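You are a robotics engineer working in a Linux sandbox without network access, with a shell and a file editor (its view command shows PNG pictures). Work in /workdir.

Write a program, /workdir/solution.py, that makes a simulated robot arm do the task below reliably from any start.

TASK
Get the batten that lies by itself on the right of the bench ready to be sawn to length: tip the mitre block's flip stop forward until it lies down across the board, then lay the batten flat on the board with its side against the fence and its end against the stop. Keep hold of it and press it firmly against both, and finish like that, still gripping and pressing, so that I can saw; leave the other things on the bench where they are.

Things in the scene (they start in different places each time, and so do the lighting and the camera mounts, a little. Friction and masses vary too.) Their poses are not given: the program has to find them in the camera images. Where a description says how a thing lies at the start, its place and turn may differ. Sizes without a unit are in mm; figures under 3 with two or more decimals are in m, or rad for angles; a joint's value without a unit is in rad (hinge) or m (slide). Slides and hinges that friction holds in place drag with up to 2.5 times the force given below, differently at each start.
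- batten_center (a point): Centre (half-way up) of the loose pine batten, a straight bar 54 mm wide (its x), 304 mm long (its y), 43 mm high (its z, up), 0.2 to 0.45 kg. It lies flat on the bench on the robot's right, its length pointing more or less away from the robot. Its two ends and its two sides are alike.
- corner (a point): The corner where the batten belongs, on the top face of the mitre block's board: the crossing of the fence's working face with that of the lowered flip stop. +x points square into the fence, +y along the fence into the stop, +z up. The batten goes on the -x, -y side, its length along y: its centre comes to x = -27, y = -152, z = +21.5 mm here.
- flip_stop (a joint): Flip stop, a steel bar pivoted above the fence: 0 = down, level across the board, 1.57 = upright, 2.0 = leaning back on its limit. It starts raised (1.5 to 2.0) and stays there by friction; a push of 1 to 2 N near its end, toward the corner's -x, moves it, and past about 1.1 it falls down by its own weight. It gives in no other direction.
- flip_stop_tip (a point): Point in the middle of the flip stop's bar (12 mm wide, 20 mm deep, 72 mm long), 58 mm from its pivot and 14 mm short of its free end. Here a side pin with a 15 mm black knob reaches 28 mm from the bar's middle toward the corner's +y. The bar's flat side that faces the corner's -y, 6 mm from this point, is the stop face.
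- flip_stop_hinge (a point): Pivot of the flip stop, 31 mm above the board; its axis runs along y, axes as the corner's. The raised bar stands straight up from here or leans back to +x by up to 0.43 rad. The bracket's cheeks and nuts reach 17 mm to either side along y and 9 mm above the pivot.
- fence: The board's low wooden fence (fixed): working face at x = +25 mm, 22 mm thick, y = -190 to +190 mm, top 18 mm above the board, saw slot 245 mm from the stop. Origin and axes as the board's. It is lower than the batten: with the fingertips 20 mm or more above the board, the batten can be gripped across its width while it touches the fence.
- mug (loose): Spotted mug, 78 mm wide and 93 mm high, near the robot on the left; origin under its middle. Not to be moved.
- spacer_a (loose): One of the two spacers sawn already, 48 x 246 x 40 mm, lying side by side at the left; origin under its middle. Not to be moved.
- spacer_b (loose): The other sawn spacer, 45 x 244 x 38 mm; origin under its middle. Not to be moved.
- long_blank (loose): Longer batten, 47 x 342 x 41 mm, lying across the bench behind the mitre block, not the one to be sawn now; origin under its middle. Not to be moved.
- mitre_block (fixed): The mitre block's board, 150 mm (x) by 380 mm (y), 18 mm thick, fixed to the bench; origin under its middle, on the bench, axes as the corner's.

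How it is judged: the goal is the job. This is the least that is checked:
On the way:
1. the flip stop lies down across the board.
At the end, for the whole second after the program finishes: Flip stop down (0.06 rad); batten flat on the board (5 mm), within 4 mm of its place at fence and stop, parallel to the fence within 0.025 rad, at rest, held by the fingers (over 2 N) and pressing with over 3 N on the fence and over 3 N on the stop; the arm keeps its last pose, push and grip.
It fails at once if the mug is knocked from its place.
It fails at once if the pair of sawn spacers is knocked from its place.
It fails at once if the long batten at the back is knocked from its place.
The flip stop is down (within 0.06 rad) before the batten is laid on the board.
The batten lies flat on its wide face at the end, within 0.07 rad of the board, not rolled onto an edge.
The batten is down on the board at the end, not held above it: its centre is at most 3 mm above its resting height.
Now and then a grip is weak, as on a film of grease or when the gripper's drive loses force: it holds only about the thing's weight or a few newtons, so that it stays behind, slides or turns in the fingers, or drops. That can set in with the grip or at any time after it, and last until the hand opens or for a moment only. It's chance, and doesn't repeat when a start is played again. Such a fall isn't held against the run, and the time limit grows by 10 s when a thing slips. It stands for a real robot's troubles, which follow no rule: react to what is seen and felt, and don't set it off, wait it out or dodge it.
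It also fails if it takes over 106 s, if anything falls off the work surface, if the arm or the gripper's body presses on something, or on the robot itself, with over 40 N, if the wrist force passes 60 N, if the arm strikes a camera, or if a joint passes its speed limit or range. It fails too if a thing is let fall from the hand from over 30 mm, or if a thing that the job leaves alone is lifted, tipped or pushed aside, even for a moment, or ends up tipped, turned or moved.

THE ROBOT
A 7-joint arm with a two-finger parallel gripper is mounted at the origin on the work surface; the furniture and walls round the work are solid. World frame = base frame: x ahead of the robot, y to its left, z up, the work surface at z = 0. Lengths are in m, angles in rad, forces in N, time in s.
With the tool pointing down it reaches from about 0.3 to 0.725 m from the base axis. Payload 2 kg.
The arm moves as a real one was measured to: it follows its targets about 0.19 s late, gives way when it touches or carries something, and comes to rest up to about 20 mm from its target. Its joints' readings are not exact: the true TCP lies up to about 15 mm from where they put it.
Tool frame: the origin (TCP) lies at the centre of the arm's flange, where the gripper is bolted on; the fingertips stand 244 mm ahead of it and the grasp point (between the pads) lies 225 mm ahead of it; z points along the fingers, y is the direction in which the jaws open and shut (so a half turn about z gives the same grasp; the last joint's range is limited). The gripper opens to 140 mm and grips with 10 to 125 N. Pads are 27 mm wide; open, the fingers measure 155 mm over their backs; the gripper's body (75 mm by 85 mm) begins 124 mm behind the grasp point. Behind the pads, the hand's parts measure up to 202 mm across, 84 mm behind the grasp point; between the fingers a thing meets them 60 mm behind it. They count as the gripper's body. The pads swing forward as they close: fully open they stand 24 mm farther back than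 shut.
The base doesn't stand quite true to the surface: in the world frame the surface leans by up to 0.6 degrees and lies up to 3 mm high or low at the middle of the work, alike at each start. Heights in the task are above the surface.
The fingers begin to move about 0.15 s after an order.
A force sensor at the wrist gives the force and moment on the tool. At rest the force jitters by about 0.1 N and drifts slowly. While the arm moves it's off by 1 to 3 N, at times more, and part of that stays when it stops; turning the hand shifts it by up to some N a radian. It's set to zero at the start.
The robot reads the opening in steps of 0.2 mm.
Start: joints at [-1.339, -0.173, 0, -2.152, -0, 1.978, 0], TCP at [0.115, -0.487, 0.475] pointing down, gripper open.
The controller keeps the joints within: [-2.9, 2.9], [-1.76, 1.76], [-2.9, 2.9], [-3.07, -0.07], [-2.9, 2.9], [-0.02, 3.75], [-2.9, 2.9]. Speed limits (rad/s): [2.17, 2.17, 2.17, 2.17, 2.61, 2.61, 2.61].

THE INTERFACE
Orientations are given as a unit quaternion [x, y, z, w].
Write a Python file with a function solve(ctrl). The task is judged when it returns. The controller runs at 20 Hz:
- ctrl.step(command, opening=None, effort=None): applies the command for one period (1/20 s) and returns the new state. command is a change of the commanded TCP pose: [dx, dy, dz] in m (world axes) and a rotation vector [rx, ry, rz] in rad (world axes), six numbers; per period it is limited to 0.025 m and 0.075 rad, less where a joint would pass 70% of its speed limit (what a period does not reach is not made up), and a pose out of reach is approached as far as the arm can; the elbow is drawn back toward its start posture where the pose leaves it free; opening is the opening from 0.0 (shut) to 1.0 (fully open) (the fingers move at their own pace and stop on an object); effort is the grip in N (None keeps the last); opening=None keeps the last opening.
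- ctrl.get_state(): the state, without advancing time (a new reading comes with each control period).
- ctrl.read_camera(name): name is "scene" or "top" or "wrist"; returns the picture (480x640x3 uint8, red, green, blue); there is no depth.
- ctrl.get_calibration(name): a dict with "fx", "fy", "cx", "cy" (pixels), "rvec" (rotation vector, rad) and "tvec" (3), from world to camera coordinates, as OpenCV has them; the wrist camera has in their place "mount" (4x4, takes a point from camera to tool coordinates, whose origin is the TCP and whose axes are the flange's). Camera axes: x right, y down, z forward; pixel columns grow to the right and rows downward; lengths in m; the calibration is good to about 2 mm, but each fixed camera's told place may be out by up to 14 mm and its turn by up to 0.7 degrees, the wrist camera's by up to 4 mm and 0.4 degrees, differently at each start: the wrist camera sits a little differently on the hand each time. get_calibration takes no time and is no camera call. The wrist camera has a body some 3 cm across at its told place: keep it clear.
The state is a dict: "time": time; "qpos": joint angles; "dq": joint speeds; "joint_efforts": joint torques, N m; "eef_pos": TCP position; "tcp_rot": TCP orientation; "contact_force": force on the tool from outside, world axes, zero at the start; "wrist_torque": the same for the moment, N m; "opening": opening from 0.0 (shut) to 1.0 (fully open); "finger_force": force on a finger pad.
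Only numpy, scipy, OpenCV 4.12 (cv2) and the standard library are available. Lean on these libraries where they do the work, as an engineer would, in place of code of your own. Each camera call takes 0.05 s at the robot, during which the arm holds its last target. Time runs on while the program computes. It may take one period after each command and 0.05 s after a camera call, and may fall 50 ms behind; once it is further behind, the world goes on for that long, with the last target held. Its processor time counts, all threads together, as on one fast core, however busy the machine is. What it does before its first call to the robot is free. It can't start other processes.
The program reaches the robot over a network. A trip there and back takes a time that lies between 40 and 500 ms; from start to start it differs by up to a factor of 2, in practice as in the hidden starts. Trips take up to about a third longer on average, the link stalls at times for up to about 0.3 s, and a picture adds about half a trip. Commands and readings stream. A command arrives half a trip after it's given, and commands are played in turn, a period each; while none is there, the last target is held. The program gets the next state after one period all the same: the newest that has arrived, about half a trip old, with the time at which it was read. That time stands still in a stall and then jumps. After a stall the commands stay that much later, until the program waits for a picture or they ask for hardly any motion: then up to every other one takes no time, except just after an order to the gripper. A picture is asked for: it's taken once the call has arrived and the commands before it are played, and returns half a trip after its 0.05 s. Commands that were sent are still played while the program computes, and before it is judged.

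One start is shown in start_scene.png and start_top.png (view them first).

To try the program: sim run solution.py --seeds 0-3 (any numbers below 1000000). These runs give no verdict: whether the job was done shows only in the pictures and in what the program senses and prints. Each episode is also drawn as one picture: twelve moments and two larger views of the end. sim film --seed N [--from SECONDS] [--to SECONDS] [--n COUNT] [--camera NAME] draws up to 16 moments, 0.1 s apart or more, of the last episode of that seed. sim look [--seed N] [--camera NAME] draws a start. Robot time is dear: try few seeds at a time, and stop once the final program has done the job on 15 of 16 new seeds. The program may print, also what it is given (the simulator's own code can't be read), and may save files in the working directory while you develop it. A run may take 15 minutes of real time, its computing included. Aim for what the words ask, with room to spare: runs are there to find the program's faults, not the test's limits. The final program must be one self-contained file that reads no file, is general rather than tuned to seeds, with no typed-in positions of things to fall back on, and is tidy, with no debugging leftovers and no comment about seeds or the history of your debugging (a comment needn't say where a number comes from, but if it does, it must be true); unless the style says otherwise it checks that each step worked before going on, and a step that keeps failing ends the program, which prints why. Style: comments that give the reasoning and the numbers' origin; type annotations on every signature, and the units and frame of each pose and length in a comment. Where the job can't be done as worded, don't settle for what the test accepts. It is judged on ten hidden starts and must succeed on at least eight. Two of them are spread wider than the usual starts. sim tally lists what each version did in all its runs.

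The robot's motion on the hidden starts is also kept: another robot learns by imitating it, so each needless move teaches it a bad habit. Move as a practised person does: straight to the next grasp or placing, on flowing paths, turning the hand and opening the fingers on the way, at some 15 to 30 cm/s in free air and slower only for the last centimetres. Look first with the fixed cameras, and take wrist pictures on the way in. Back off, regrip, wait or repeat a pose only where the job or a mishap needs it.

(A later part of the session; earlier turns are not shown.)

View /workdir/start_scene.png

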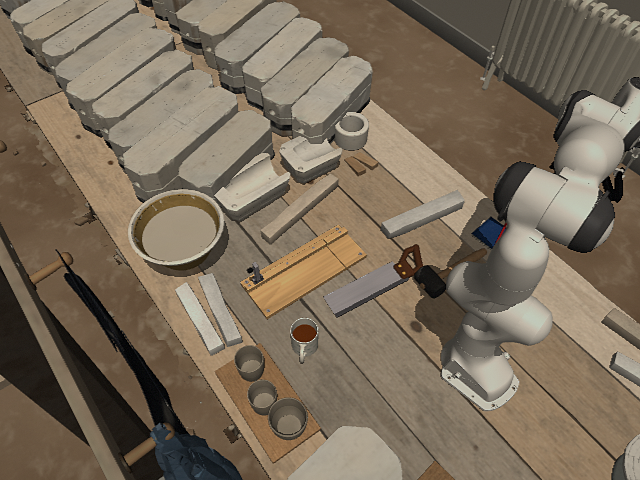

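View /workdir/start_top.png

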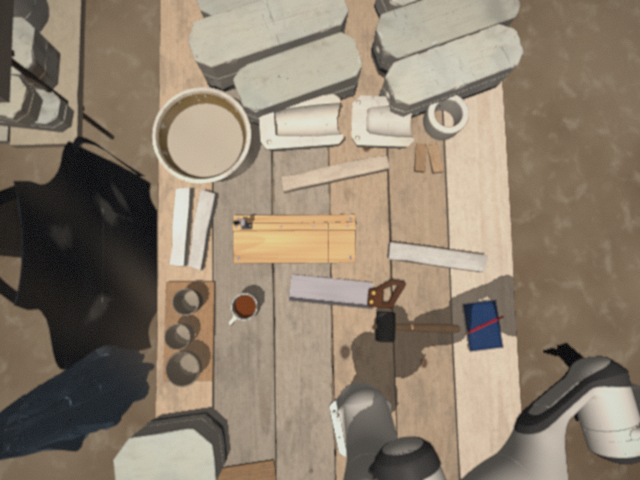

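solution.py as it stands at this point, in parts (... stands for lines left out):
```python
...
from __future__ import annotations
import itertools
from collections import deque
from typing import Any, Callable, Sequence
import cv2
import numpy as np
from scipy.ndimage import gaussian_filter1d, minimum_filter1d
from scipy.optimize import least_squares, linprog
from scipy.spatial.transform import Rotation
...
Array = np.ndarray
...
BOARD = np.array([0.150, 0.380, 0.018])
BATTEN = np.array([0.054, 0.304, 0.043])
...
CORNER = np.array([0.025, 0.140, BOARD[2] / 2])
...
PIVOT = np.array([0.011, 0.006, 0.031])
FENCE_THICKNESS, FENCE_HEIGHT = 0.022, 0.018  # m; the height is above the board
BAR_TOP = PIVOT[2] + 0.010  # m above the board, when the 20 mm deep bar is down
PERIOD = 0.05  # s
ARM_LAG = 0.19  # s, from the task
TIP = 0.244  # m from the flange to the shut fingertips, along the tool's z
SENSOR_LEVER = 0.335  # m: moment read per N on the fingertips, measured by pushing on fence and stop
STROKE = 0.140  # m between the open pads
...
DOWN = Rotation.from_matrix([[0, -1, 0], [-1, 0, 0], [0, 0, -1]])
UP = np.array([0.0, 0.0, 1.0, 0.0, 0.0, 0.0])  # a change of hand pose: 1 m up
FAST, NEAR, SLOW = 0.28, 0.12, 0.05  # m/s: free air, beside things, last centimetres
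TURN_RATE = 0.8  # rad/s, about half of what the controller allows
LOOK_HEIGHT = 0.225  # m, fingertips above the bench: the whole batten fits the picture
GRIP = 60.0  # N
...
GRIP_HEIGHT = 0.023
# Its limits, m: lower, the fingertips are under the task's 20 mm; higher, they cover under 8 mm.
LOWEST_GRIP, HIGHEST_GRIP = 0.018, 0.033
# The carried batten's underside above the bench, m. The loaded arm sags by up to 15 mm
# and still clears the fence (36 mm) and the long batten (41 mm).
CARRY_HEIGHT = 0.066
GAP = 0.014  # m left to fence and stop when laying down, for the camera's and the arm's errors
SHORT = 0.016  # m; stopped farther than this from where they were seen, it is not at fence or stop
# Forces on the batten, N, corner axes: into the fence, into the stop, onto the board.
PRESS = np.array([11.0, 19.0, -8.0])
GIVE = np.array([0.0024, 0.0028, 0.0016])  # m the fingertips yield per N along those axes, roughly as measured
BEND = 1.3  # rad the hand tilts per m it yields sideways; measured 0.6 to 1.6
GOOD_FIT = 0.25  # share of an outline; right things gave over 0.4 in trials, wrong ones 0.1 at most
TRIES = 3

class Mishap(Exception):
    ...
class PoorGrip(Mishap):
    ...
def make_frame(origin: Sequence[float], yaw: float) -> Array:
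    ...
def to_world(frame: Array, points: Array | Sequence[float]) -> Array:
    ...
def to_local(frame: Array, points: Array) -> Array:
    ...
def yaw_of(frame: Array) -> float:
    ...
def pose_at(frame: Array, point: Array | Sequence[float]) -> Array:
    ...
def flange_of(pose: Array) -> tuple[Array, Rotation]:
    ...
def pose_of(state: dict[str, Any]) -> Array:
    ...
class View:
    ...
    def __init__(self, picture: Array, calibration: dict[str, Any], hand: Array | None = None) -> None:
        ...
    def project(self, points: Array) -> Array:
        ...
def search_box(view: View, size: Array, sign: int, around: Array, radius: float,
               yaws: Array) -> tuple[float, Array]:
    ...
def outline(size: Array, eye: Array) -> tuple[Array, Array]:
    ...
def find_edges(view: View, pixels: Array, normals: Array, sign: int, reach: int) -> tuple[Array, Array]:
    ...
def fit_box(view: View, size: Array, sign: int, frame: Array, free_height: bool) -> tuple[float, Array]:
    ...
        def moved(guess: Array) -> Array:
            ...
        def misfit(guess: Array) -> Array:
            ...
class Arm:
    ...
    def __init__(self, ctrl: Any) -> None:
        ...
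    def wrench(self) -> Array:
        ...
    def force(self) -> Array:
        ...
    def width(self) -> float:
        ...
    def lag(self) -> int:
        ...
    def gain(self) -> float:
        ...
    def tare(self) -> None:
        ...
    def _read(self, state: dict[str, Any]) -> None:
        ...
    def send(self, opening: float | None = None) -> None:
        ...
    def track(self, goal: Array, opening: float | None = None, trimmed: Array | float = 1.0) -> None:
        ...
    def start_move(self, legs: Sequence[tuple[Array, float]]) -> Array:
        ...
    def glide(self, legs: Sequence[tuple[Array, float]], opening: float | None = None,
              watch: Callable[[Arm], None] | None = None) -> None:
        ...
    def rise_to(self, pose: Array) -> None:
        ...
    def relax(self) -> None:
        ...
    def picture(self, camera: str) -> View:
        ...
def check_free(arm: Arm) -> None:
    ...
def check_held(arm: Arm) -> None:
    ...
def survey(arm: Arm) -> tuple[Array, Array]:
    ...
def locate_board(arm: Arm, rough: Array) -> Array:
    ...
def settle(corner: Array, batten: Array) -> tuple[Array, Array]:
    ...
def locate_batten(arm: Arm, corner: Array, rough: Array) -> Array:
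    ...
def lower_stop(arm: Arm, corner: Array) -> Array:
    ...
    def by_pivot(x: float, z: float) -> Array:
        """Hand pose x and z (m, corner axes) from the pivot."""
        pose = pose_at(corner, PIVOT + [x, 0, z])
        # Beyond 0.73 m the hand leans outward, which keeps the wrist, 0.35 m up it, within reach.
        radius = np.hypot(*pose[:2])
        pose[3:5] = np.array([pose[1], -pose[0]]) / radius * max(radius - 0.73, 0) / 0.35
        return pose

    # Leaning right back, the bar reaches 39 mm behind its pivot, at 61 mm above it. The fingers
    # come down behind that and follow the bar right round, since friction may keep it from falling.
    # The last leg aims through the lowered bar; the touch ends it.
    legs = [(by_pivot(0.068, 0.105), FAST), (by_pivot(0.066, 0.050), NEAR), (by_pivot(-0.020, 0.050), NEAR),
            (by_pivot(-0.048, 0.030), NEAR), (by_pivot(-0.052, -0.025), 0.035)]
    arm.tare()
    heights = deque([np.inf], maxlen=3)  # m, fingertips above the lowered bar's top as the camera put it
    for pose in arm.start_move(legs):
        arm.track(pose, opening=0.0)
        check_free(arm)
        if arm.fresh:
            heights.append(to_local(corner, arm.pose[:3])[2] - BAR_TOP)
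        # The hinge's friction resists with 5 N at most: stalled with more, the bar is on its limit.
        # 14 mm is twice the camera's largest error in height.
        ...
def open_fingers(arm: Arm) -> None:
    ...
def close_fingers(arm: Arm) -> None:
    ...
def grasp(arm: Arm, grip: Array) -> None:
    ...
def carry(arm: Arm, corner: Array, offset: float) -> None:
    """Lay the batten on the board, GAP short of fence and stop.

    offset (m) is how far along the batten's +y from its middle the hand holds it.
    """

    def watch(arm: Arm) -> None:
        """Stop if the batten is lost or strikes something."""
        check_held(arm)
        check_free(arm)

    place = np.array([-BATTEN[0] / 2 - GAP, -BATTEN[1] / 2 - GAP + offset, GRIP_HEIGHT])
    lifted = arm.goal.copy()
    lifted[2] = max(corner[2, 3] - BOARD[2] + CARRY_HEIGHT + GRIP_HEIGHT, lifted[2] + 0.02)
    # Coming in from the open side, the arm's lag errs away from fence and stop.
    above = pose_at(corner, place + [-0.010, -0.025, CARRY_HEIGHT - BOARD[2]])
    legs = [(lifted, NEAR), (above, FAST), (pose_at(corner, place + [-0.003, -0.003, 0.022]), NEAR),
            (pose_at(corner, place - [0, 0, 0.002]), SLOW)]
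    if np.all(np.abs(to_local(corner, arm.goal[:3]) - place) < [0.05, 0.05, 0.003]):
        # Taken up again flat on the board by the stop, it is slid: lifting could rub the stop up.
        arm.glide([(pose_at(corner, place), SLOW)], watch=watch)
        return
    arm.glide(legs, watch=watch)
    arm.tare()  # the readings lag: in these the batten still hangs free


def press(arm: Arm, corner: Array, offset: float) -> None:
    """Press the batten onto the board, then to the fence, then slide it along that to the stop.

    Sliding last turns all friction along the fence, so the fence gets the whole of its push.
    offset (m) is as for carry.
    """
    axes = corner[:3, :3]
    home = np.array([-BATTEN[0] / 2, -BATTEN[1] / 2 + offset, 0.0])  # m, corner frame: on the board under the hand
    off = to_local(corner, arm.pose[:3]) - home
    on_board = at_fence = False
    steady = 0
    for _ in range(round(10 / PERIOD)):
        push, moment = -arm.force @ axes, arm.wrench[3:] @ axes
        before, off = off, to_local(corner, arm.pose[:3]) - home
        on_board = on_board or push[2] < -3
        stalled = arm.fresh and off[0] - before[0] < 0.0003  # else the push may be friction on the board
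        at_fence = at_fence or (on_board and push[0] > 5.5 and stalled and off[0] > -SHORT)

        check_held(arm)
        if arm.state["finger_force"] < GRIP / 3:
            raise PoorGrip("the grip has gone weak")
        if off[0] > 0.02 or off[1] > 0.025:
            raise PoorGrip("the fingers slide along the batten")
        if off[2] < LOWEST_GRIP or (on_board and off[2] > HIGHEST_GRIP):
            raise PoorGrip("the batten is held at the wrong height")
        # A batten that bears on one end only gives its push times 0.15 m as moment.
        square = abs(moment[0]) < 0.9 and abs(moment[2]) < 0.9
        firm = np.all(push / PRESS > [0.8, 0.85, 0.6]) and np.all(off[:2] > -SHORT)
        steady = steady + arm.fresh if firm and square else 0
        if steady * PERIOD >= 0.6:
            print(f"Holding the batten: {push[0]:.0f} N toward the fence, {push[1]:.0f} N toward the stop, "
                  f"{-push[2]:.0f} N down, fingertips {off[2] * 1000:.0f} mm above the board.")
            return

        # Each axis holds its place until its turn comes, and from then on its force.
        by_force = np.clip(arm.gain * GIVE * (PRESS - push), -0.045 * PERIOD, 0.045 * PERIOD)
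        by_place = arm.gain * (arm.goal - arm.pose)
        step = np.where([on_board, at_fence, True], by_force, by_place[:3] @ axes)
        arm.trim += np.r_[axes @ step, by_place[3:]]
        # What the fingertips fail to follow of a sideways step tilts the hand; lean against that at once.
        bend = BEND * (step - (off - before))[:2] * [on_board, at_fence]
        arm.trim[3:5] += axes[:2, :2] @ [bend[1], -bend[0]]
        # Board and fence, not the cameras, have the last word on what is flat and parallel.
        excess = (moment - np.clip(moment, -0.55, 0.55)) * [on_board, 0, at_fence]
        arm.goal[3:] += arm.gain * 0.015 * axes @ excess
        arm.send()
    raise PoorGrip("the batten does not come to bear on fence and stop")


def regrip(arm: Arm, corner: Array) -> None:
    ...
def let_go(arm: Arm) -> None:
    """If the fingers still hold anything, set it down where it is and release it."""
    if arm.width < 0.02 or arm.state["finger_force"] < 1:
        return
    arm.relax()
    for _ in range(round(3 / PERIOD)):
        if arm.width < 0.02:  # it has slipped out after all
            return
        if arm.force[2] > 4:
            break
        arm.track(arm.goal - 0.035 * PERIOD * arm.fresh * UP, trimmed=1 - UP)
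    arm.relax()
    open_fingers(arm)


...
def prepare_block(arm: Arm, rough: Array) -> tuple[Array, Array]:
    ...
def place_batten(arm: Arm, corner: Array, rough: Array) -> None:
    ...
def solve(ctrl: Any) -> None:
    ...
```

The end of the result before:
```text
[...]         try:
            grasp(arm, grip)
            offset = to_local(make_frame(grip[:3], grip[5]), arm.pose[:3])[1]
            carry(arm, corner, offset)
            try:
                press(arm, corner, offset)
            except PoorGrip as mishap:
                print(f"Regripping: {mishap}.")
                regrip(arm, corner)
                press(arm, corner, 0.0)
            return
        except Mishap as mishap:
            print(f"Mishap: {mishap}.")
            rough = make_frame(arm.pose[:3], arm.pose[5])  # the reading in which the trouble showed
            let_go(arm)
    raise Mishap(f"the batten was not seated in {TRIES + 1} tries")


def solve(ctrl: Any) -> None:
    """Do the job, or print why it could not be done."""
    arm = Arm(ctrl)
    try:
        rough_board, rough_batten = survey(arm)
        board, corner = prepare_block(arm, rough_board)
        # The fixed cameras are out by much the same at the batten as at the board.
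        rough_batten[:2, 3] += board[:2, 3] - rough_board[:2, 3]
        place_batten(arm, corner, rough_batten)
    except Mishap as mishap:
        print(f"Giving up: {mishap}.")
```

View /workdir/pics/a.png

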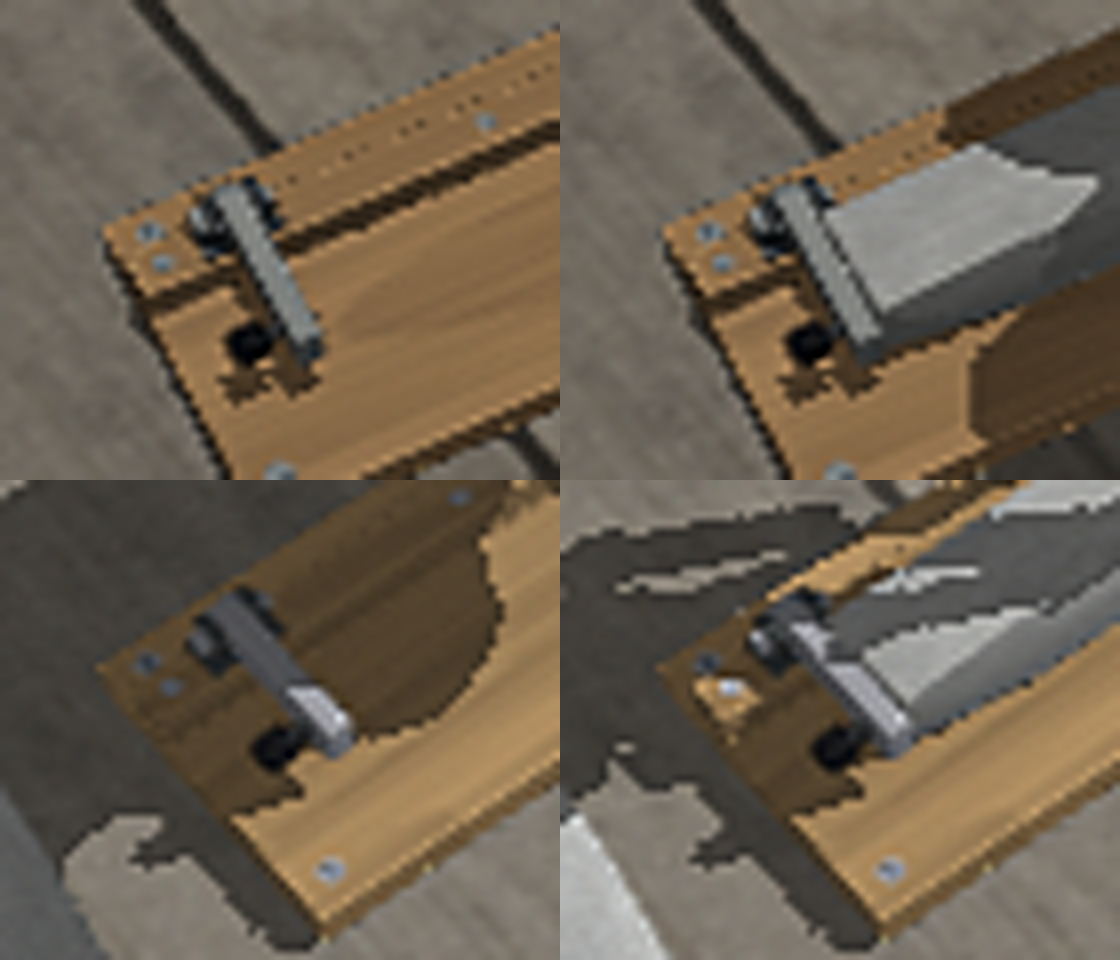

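```bash
cd /workdir; python3 - <<'E'
s=open('solution.py').read()
def rep(a,b):
    global s
    assert s.count(a)==1,a
    s=s.replace(a,b)
def between(a,b,new):
    global s
    i=s.index(a); j=s.index(b,i); s=s[:i]+new+s[j:]
between("    place = np.array([-BATTEN[0] / 2 - GAP","    arm.tare()  # the readings",'''    place = np.array([-BATTEN[0] / 2 - GAP, -BATTEN[1] / 2 - GAP + offset, GRIP_HEIGHT])  # m, corner frame
    if np.all(np.abs(to_local(corner, arm.goal[:3]) - place) < [0.05, 0.05, 0.003]):
        # Taken up again flat on the board by the stop, it is slid: lifting could rub the stop up.
        arm.glide([(pose_at(corner, place), SLOW)], watch=watch)
        return
    lifted = arm.goal.copy()
    lifted[2] = max(corner[2, 3] - BOARD[2] + CARRY_HEIGHT + GRIP_HEIGHT, lifted[2] + 0.02)
    # Coming in from the open side, the arm's lag errs away from fence and stop. The last
    # leg ends 2 mm low, so that the batten lands without a wait.
    above = pose_at(corner, place + [-0.010, -0.025, CARRY_HEIGHT - BOARD[2]])
    arm.glide([(lifted, NEAR), (above, FAST), (pose_at(corner, place + [-0.003, -0.003, 0.022]), NEAR),
               (pose_at(corner, place - [0, 0, 0.002]), SLOW)], watch=watch)
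''')
rep("# 14 mm is twice the camera's largest error in height.","# The camera's height was out by up to 6 mm in trials; 14 mm is allowed.")
rep("N down, fingertips {off","N down, gripped {off")
rep("# Forces on the batten, N, corner axes: into the fence, into the stop, onto the board.","# The hand's push on the batten, N, corner axes: toward fence, stop and board. Sliding\n# friction took up to 9 N of the push along the fence in trials; the stop gets the rest.")
rep("        if off[0] > 0.02 or off[1] > 0.025:","        if off[0] > 0.02 or off[1] > 0.025:  # m past where fence and stop should have halted the hand")
rep("        # A batten that bears on one end only gives its push times 0.15 m as moment.","        # Bearing on one end only, the batten gives its push times 0.15 m as moment: 1.2 N m or more.")
rep("        # Board and fence, not the cameras, have the last word on what is flat and parallel.","        # Board and fence, not the cameras, have the last word on what is flat and parallel: the\n        # hand gives way, by 0.015 rad per N m, to moments beyond the 0.55 N m that friction explains.")
rep("        if arm.force[2] > 4:\n","        if arm.force[2] > 4:  # N, over the sensor's error: it rests on something\n")
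open('solution.py','w').write(s)
E
sed -n '/^class Arm/,/^def check_free/p' solution.py; awk 'length>120' solution.py; sim run solution.py --seeds 1000-1007
```

```text
class Arm:
    """Streams hand poses, and trims away the error that joint friction and load leave."""

    def __init__(self, ctrl: Any) -> None:
        self.ctrl = ctrl
        self.state = ctrl.get_state()
        self.pose = pose_of(self.state)  # as last read
        self.goal = self.pose.copy()  # where the hand is meant to be
        self.trim = np.zeros(6)  # added to the goal to get the command
        self.sent = flange_of(self.goal)
        self.past = deque([self.goal] * 30, maxlen=30)  # the goals of the last 1.5 s
        self.wrenches = deque([np.zeros(6)], maxlen=9)  # last readings: force (N), moment (N m)
        self.zero = np.zeros(6)
        self.trip = 0.5  # s there and back: the task's longest, until camera calls measure it
        self.fresh = True  # False while the link stalls
        self.backlog = 0  # periods by which stalls may have put off the commands

    @property
    def wrench(self) -> Array:
        """Force (N) and moment about the fingertips (N m) on the hand since the last tare, world axes.

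        A median of three, so that the jolt of a first touch does not pass for a push.
        """
        return np.median(np.array(self.wrenches)[-3:], axis=0) - self.zero

    @property
    def force(self) -> Array:
        """The force alone, N, world axes."""
        return self.wrench[:3]

    @property
    def width(self) -> float:
        """Distance between the pads, m."""
        return self.state["opening"] * STROKE

    @property
    def lag(self) -> int:
        """Periods from giving a goal to reading the hand there."""
        return round((ARM_LAG + self.trip) / PERIOD)

    @property
    def gain(self) -> float:
        """Share of an error to take up in this period: little enough not to ring with the lag."""
        return 0.6 / self.lag if self.fresh else 0.0

    def tare(self) -> None:
        """Take the present force and moment as zero; the sensor's offset changes with every move."""
        self.zero = np.median(self.wrenches, axis=0)

    def _read(self, state: dict[str, Any]) -> None:
        """Take in a new state."""
        self.fresh = state["time"] > self.state["time"]
        self.backlog = min(self.backlog + (not self.fresh), 7)
        self.state, self.pose = state, pose_of(state)
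        lever = (self.pose[:3] - state["eef_pos"]) * SENSOR_LEVER / TIP
        force = state["contact_force"]
        self.wrenches.append(np.r_[force, state["wrist_torque"] - np.cross(lever, force)])

    def send(self, opening: float | None = None) -> None:
        """Command goal plus trim for one period; opening is 0 (shut) to 1."""
        place, turn = flange_of(self.goal + self.trim)
        command = np.r_[place - self.sent[0], (turn * self.sent[1].inv()).as_rotvec()]
        self.sent = place, turn
        self.past.append(self.goal.copy())
        self._read(self.ctrl.step(command, opening, GRIP))

    def track(self, goal: Array, opening: float | None = None, trimmed: Array | float = 1.0) -> None:
        """Follow the goal pose for one period, trimming those of its six components that are marked 1."""
        # The hand may be following any of the goals given about a lag ago. Only its distance
        # from the nearest is an error, and at speed even that tells little, so it counts less.
        due = np.array(self.past)[-self.lag - self.backlog - 3:-self.lag + 1]
        nearest = due[np.linalg.norm(due[:, :3] - self.pose[:3], axis=1).argmin()]
        speed = max(np.linalg.norm(due[-1, :3] - due[-2, :3]), np.linalg.norm(goal[:3] - self.goal[:3])) / PERIOD
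        self.trim += self.gain / (1 + (speed / 0.05) ** 2) * trimmed * (nearest - self.pose)
        self.goal = goal.copy()
        self.send(opening)

    def start_move(self, legs: Sequence[tuple[Array, float]]) -> Array:
        """Goals, one a period, along legs of (hand pose, speed in m/s), with corners and ends rounded."""
        # Friction errs with the direction of travel, so the last move's trim is of no use to this one.
        self.goal, self.trim = self.goal + self.trim, np.zeros(6)
        poses = np.array([self.goal] + [pose for pose, _ in legs])
        changes = np.diff(poses, axis=0)
        spans = np.maximum(np.linalg.norm(changes[:, :3], axis=1) / [speed for _, speed in legs],
                           np.linalg.norm(changes[:, 3:], axis=1) / TURN_RATE)
        times = np.r_[0, np.cumsum(spans + 1e-6)]
        window = np.hanning(13)[1:-1] / 6  # 0.55 s long, sums to 1
        ticks = np.arange(2 - len(window), np.ceil(times[-1] / PERIOD) + len(window)) * PERIOD
        return np.transpose([np.convolve(np.interp(ticks, times, column), window, "valid") for column in poses.T])

    def glide(self, legs: Sequence[tuple[Array, float]], opening: float | None = None,
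              watch: Callable[[Arm], None] | None = None) -> None:
        """Move along the legs; watch is called each period and may raise a Mishap."""
        for pose in self.start_move(legs):
            self.track(pose, opening)
            if watch:
                watch(self)

    def rise_to(self, pose: Array) -> None:
        """Go to a hand pose up at looking height, opening the fingers once they are clear."""
        if self.goal[2] > pose[2] - 0.1:  # up there already
            self.glide([(pose, FAST)], opening=1.0)
            return
        clear = self.pose[2] + 0.04
        for goal in self.start_move([(np.r_[self.goal[:2], clear + 0.03, self.goal[3:]], FAST), (pose, FAST)]):
            self.track(goal, 1.0 if goal[2] > clear else None)

    def relax(self) -> None:
        """Stop pushing: bring the command back to where the hand is, and let the readings catch up."""
        for goal in [*self.start_move([(self.pose, FAST)]), *[self.pose] * (self.lag // 2)]:
            self.track(goal, trimmed=0.0)
        self.past.extend([self.goal] * len(self.past))

    def picture(self, camera: str) -> View:
        """Take a picture with the named camera."""
        on_hand = camera == "wrist"
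        if on_hand:
            # Let the arm make up its lag, so that the pose read after the call is the picture's.
            for _ in range(round(ARM_LAG / PERIOD)):
                self.track(self.goal)
        asked = self.state["time"]
        image = self.ctrl.read_camera(camera)
        self._read(self.ctrl.get_state())
        if asked > 0:  # the call lasts one and a half trips and 0.05 s; stalls only lengthen it
            self.trip = float(np.clip((self.state["time"] - asked - 0.05) / 1.5, 0.04, self.trip))
        self.backlog = 0  # waiting for a picture clears it
        self.past.extend([self.goal] * len(self.past))
        return View(image, self.ctrl.get_calibration(camera), self.pose if on_hand else None)


def check_free(arm: Arm) -> None:
seed 1000: ran (22.01 s, 0.15 s of it while the program computed)
  peaks (forces smoothed over 0.04 s; joint_speed as a share of its limit): {'wrist_N': 24.69, 'joint_speed': 0.44}
  printed:
    Holding the batten: 11 N toward the fence, 20 N toward the stop, 12 N down, gripped 26 mm above the board.
seed 1001: ran (20.88 s, 0.15 s of it while the program computed)
  peaks (forces smoothed over 0.04 s; joint_speed as a share of its limit): {'wrist_N': 23.32, 'joint_speed': 0.39}
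  printed:
    Holding the batten: 10 N toward the fence, 20 N toward the stop, 6 N down, gripped 26 mm above the board.
seed 1002: ran (21.67 s, 0.22 s of it while the program computed)
  peaks (forces smoothed over 0.04 s; joint_speed as a share of its limit): {'wrist_N': 24.56, 'joint_speed': 0.43}
  printed:
    Holding the batten: 12 N toward the fence, 19 N toward the stop, 12 N down, gripped 28 mm above the board.
seed 1003: ran (29.22 s, 0.15 s of it while the program computed)
  peaks (forces smoothed over 0.04 s; joint_speed as a share of its limit): {'wrist_N': 28.39, 'joint_speed': 0.43}
  printed:
    Regripping: the batten is held at the wrong height.
    Holding the batten: 14 N toward the fence, 23 N toward the stop, 10 N down, gripped 22 mm above the board.
seed 1004: ran (21.46 s, 0.13 s of it while the program computed)
  peaks (forces smoothed over 0.04 s; joint_speed as a share of its limit): {'wrist_N': 25.2, 'joint_speed': 0.42}
  printed:
    Holding the batten: 11 N toward the fence, 20 N toward the stop, 11 N down, gripped 25 mm above the board.
seed 1005: ran (23.37 s, 0.17 s of it while the program computed)
  peaks (forces smoothed over 0.04 s; joint_speed as a share of its limit): {'wrist_N': 26.85, 'joint_speed': 0.39}
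  printed:
    Holding the batten: 12 N toward the fence, 23 N toward the stop, 11 N down, gripped 26 mm above the board.
seed 1006: ran (22.63 s, 0.16 s of it while the program computed)
  peaks (forces smoothed over 0.04 s; joint_speed as a share of its limit): {'wrist_N': 25.41, 'joint_speed': 0.41}
  printed:
    Holding the batten: 10 N toward the fence, 21 N toward the stop, 12 N down, gripped 29 mm above the board.
seed 1007: ran (22.79 s, 0.11 s of it while the program computed)
  peaks (forces smoothed over 0.04 s; joint_speed as a share of its limit): {'wrist_N': 25.36, 'joint_speed': 0.43}
  printed:
    Holding the batten: 12 N toward the fence, 20 N toward the stop, 12 N down, gripped 26 mm above the board.
seed 1000 drawn, picture: /workdir/pics/film_48_1000.png
seed 1001 drawn, picture: /workdir/pics/film_48_1001.png
seed 1002 drawn, picture: /workdir/pics/film_48_1002.png
seed 1003 drawn, picture: /workdir/pics/film_48_1003.png
seed 1004 drawn, picture: /workdir/pics/film_48_1004.png
seed 1005 drawn, picture: /workdir/pics/film_48_1005.png
seed 1006 drawn, picture: /workdir/pics/film_48_1006.png
seed 1007 drawn, picture: /workdir/pics/film_48_1007.png
8 run
```

```bash
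cd /workdir; sim film --seed 1003 --from 14 --to 29 --n 16 --camera wrist
```

View /workdir/pics/film_48_1003.png

```text
picture: /workdir/pics/part_1_1003.png
```

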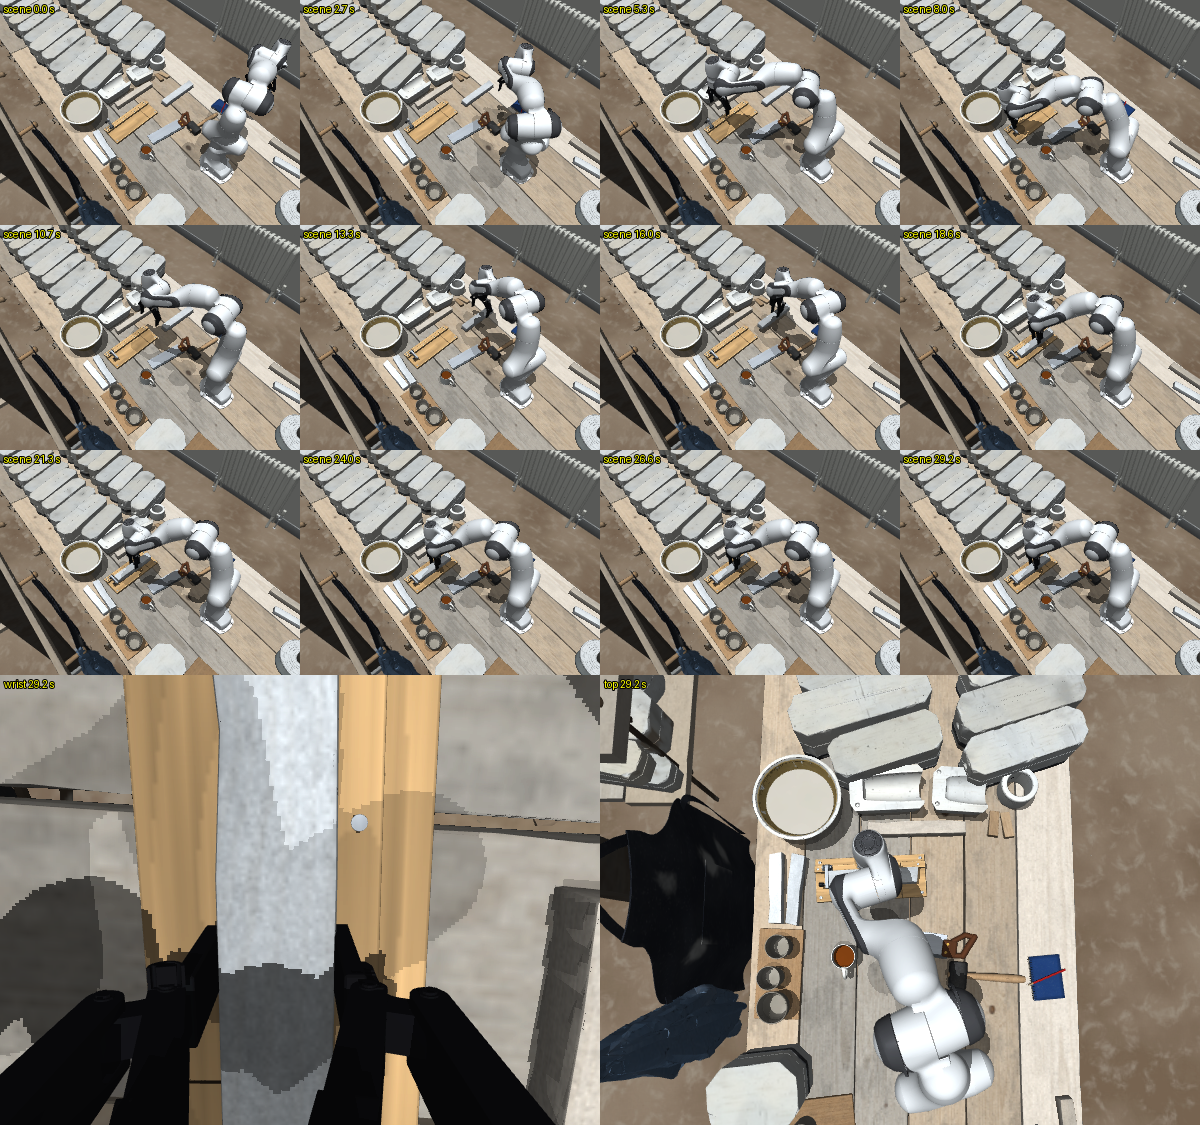

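View /workdir/pics/part_1_1003.png

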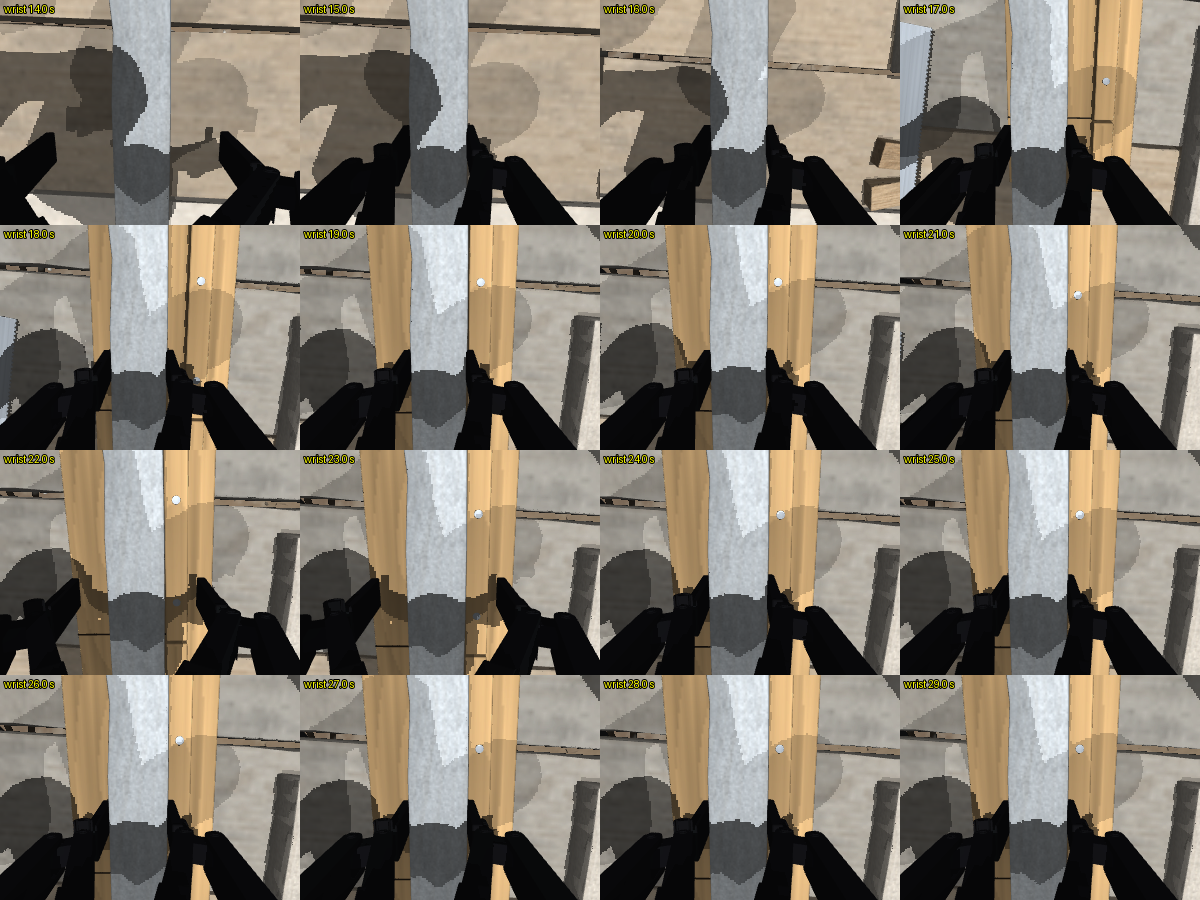

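```bash
cd /workdir; sim run solution.py --seeds 1008-1015 | grep -v drawn; sim tally | tail -3; python3 - <<'E'
import cv2,glob,numpy as np
ims=[]
for s in range(1000,1016):
    i=cv2.imread(glob.glob(f'/workdir/pics/film_*_{s}.png')[0])
    a=cv2.resize(i[675:1125,100:500],(178,200)); b=cv2.resize(i[810:945,790:992],(300,200),interpolation=cv2.INTER_CUBIC)
    o=np.hstack([a,b]); cv2.putText(o,str(s),(3,18),0,.6,(0,255,255),2); ims.append(o)
cv2.imwrite('/workdir/pics/ends.png',np.vstack([np.hstack(ims[k*4:k*4+4]) for k in range(4)]))
E
```

View /workdir/pics/ends.png

```text
seed 1008: ran (23.06 s, 0.15 s of it while the program computed)
  peaks (forces smoothed over 0.04 s; joint_speed as a share of its limit): {'wrist_N': 24.86, 'joint_speed': 0.41}
  printed:
    Holding the batten: 12 N toward the fence, 20 N toward the stop, 11 N down, gripped 27 mm above the board.
seed 1009: ran (22.68 s, 0.23 s of it while the program computed)
  peaks (forces smoothed over 0.04 s; joint_speed as a share of its limit): {'wrist_N': 25.85, 'joint_speed': 0.42}
  printed:
    Holding the batten: 13 N toward the fence, 21 N toward the stop, 11 N down, gripped 26 mm above the board.
seed 1010: ran (21.97 s, 0.17 s of it while the program computed)
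  peaks (forces smoothed over 0.04 s; joint_speed as a share of its limit): {'wrist_N': 24.31, 'joint_speed': 0.4}
  printed:
    Holding the batten: 12 N toward the fence, 19 N toward the stop, 11 N down, gripped 27 mm above the board.
seed 1011: ran (23.06 s, 0.15 s of it while the program computed)
  peaks (forces smoothed over 0.04 s; joint_speed as a share of its limit): {'wrist_N': 26.44, 'joint_speed': 0.42}
  printed:
    Holding the batten: 11 N toward the fence, 20 N toward the stop, 12 N down, gripped 27 mm above the board.
seed 1012: ran (21.3 s, 0.13 s of it while the program computed)
  peaks (forces smoothed over 0.04 s; joint_speed as a share of its limit): {'wrist_N': 22.66, 'joint_speed': 0.36}
  printed:
    Holding the batten: 9 N toward the fence, 20 N toward the stop, 6 N down, gripped 29 mm above the board.
seed 1013: ran (22.16 s, 0.23 s of it while the program computed)
  peaks (forces smoothed over 0.04 s; joint_speed as a share of its limit): {'wrist_N': 25.23, 'joint_speed': 0.41}
  printed:
    Holding the batten: 12 N toward the fence, 20 N toward the stop, 13 N down, gripped 26 mm above the board.
seed 1014: ran (22.82 s, 0.15 s of it while the program computed)
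  peaks (forces smoothed over 0.04 s; joint_speed as a share of its limit): {'wrist_N': 23.94, 'joint_speed': 0.36}
  printed:
    Holding the batten: 12 N toward the fence, 20 N toward the stop, 8 N down, gripped 28 mm above the board.
seed 1015: ran (21.76 s, 0.14 s of it while the program computed)
  peaks (forces smoothed over 0.04 s; joint_speed as a share of its limit): {'wrist_N': 24.92, 'joint_speed': 0.44}
  printed:
    Holding the batten: 11 N toward the fence, 20 N toward the stop, 12 N down, gripped 27 mm above the board.
8 run
version 9, dev/fault.py: 4 runs, on seeds 9,13-14,18; peak wrist force 28 N, highest fall 27 mm, largest shift of a thing to be left alone 0 mm
version 10, dev/stopcheck.py: 2 runs, on seeds 19-20; peak wrist force 26 N, highest fall 0 mm, largest shift of a thing to be left alone 0 mm
version 11, solution.py as it stands: 16 runs, on seeds 1000-1015; peak wrist force 28 N, highest fall 0 mm, largest shift of a thing to be left alone 0 mm
```

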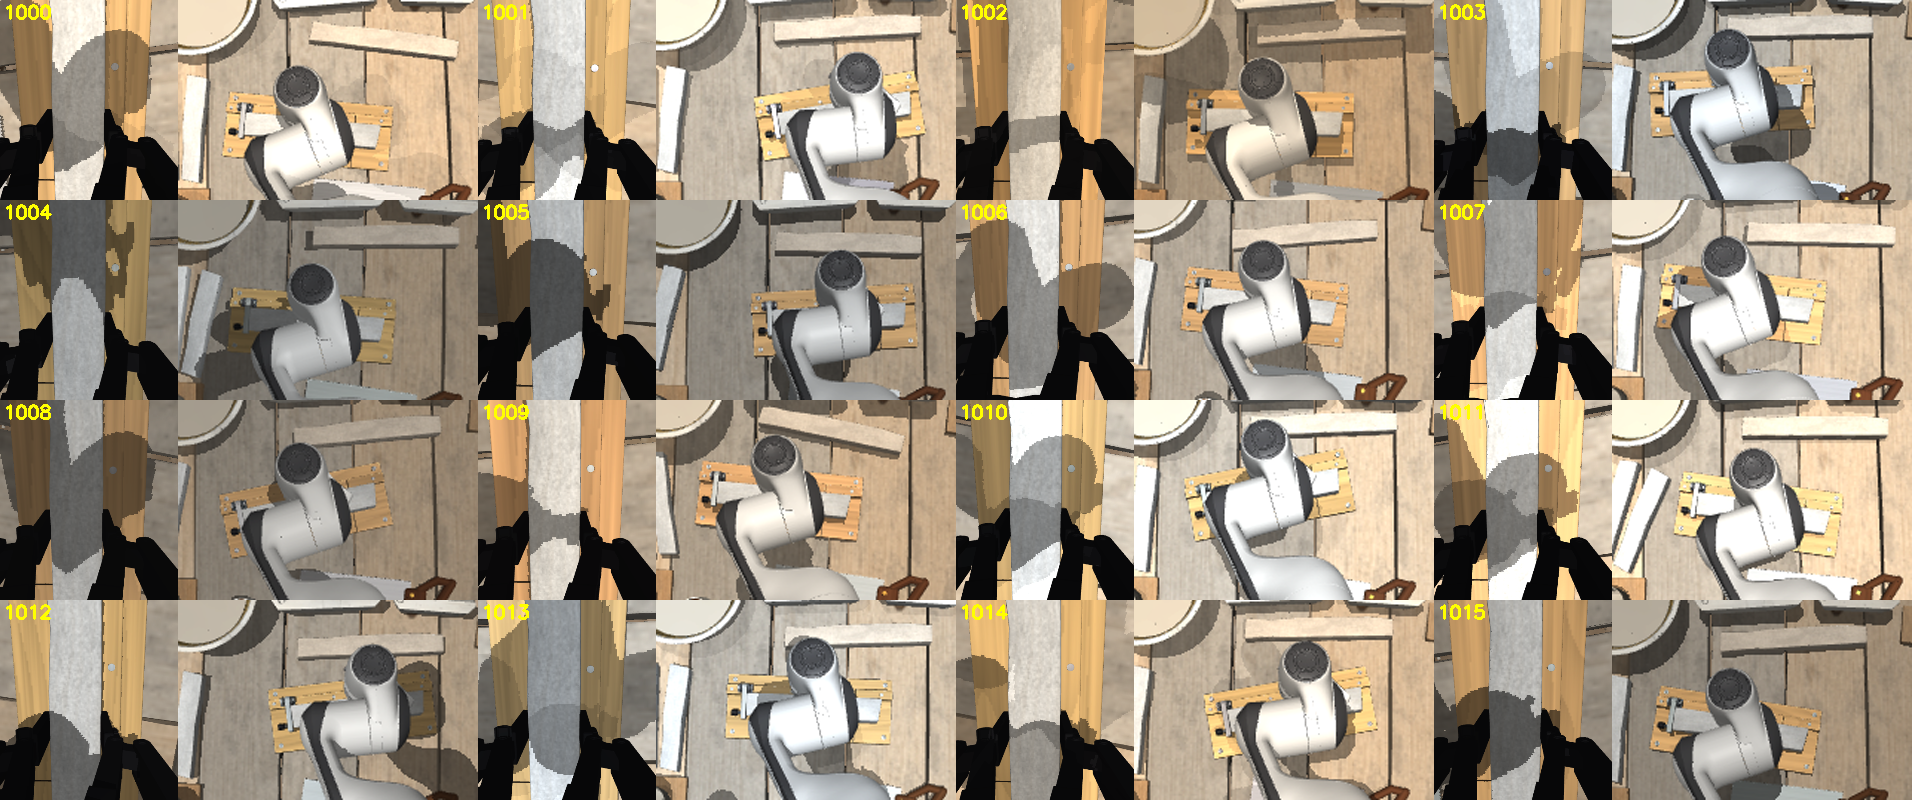

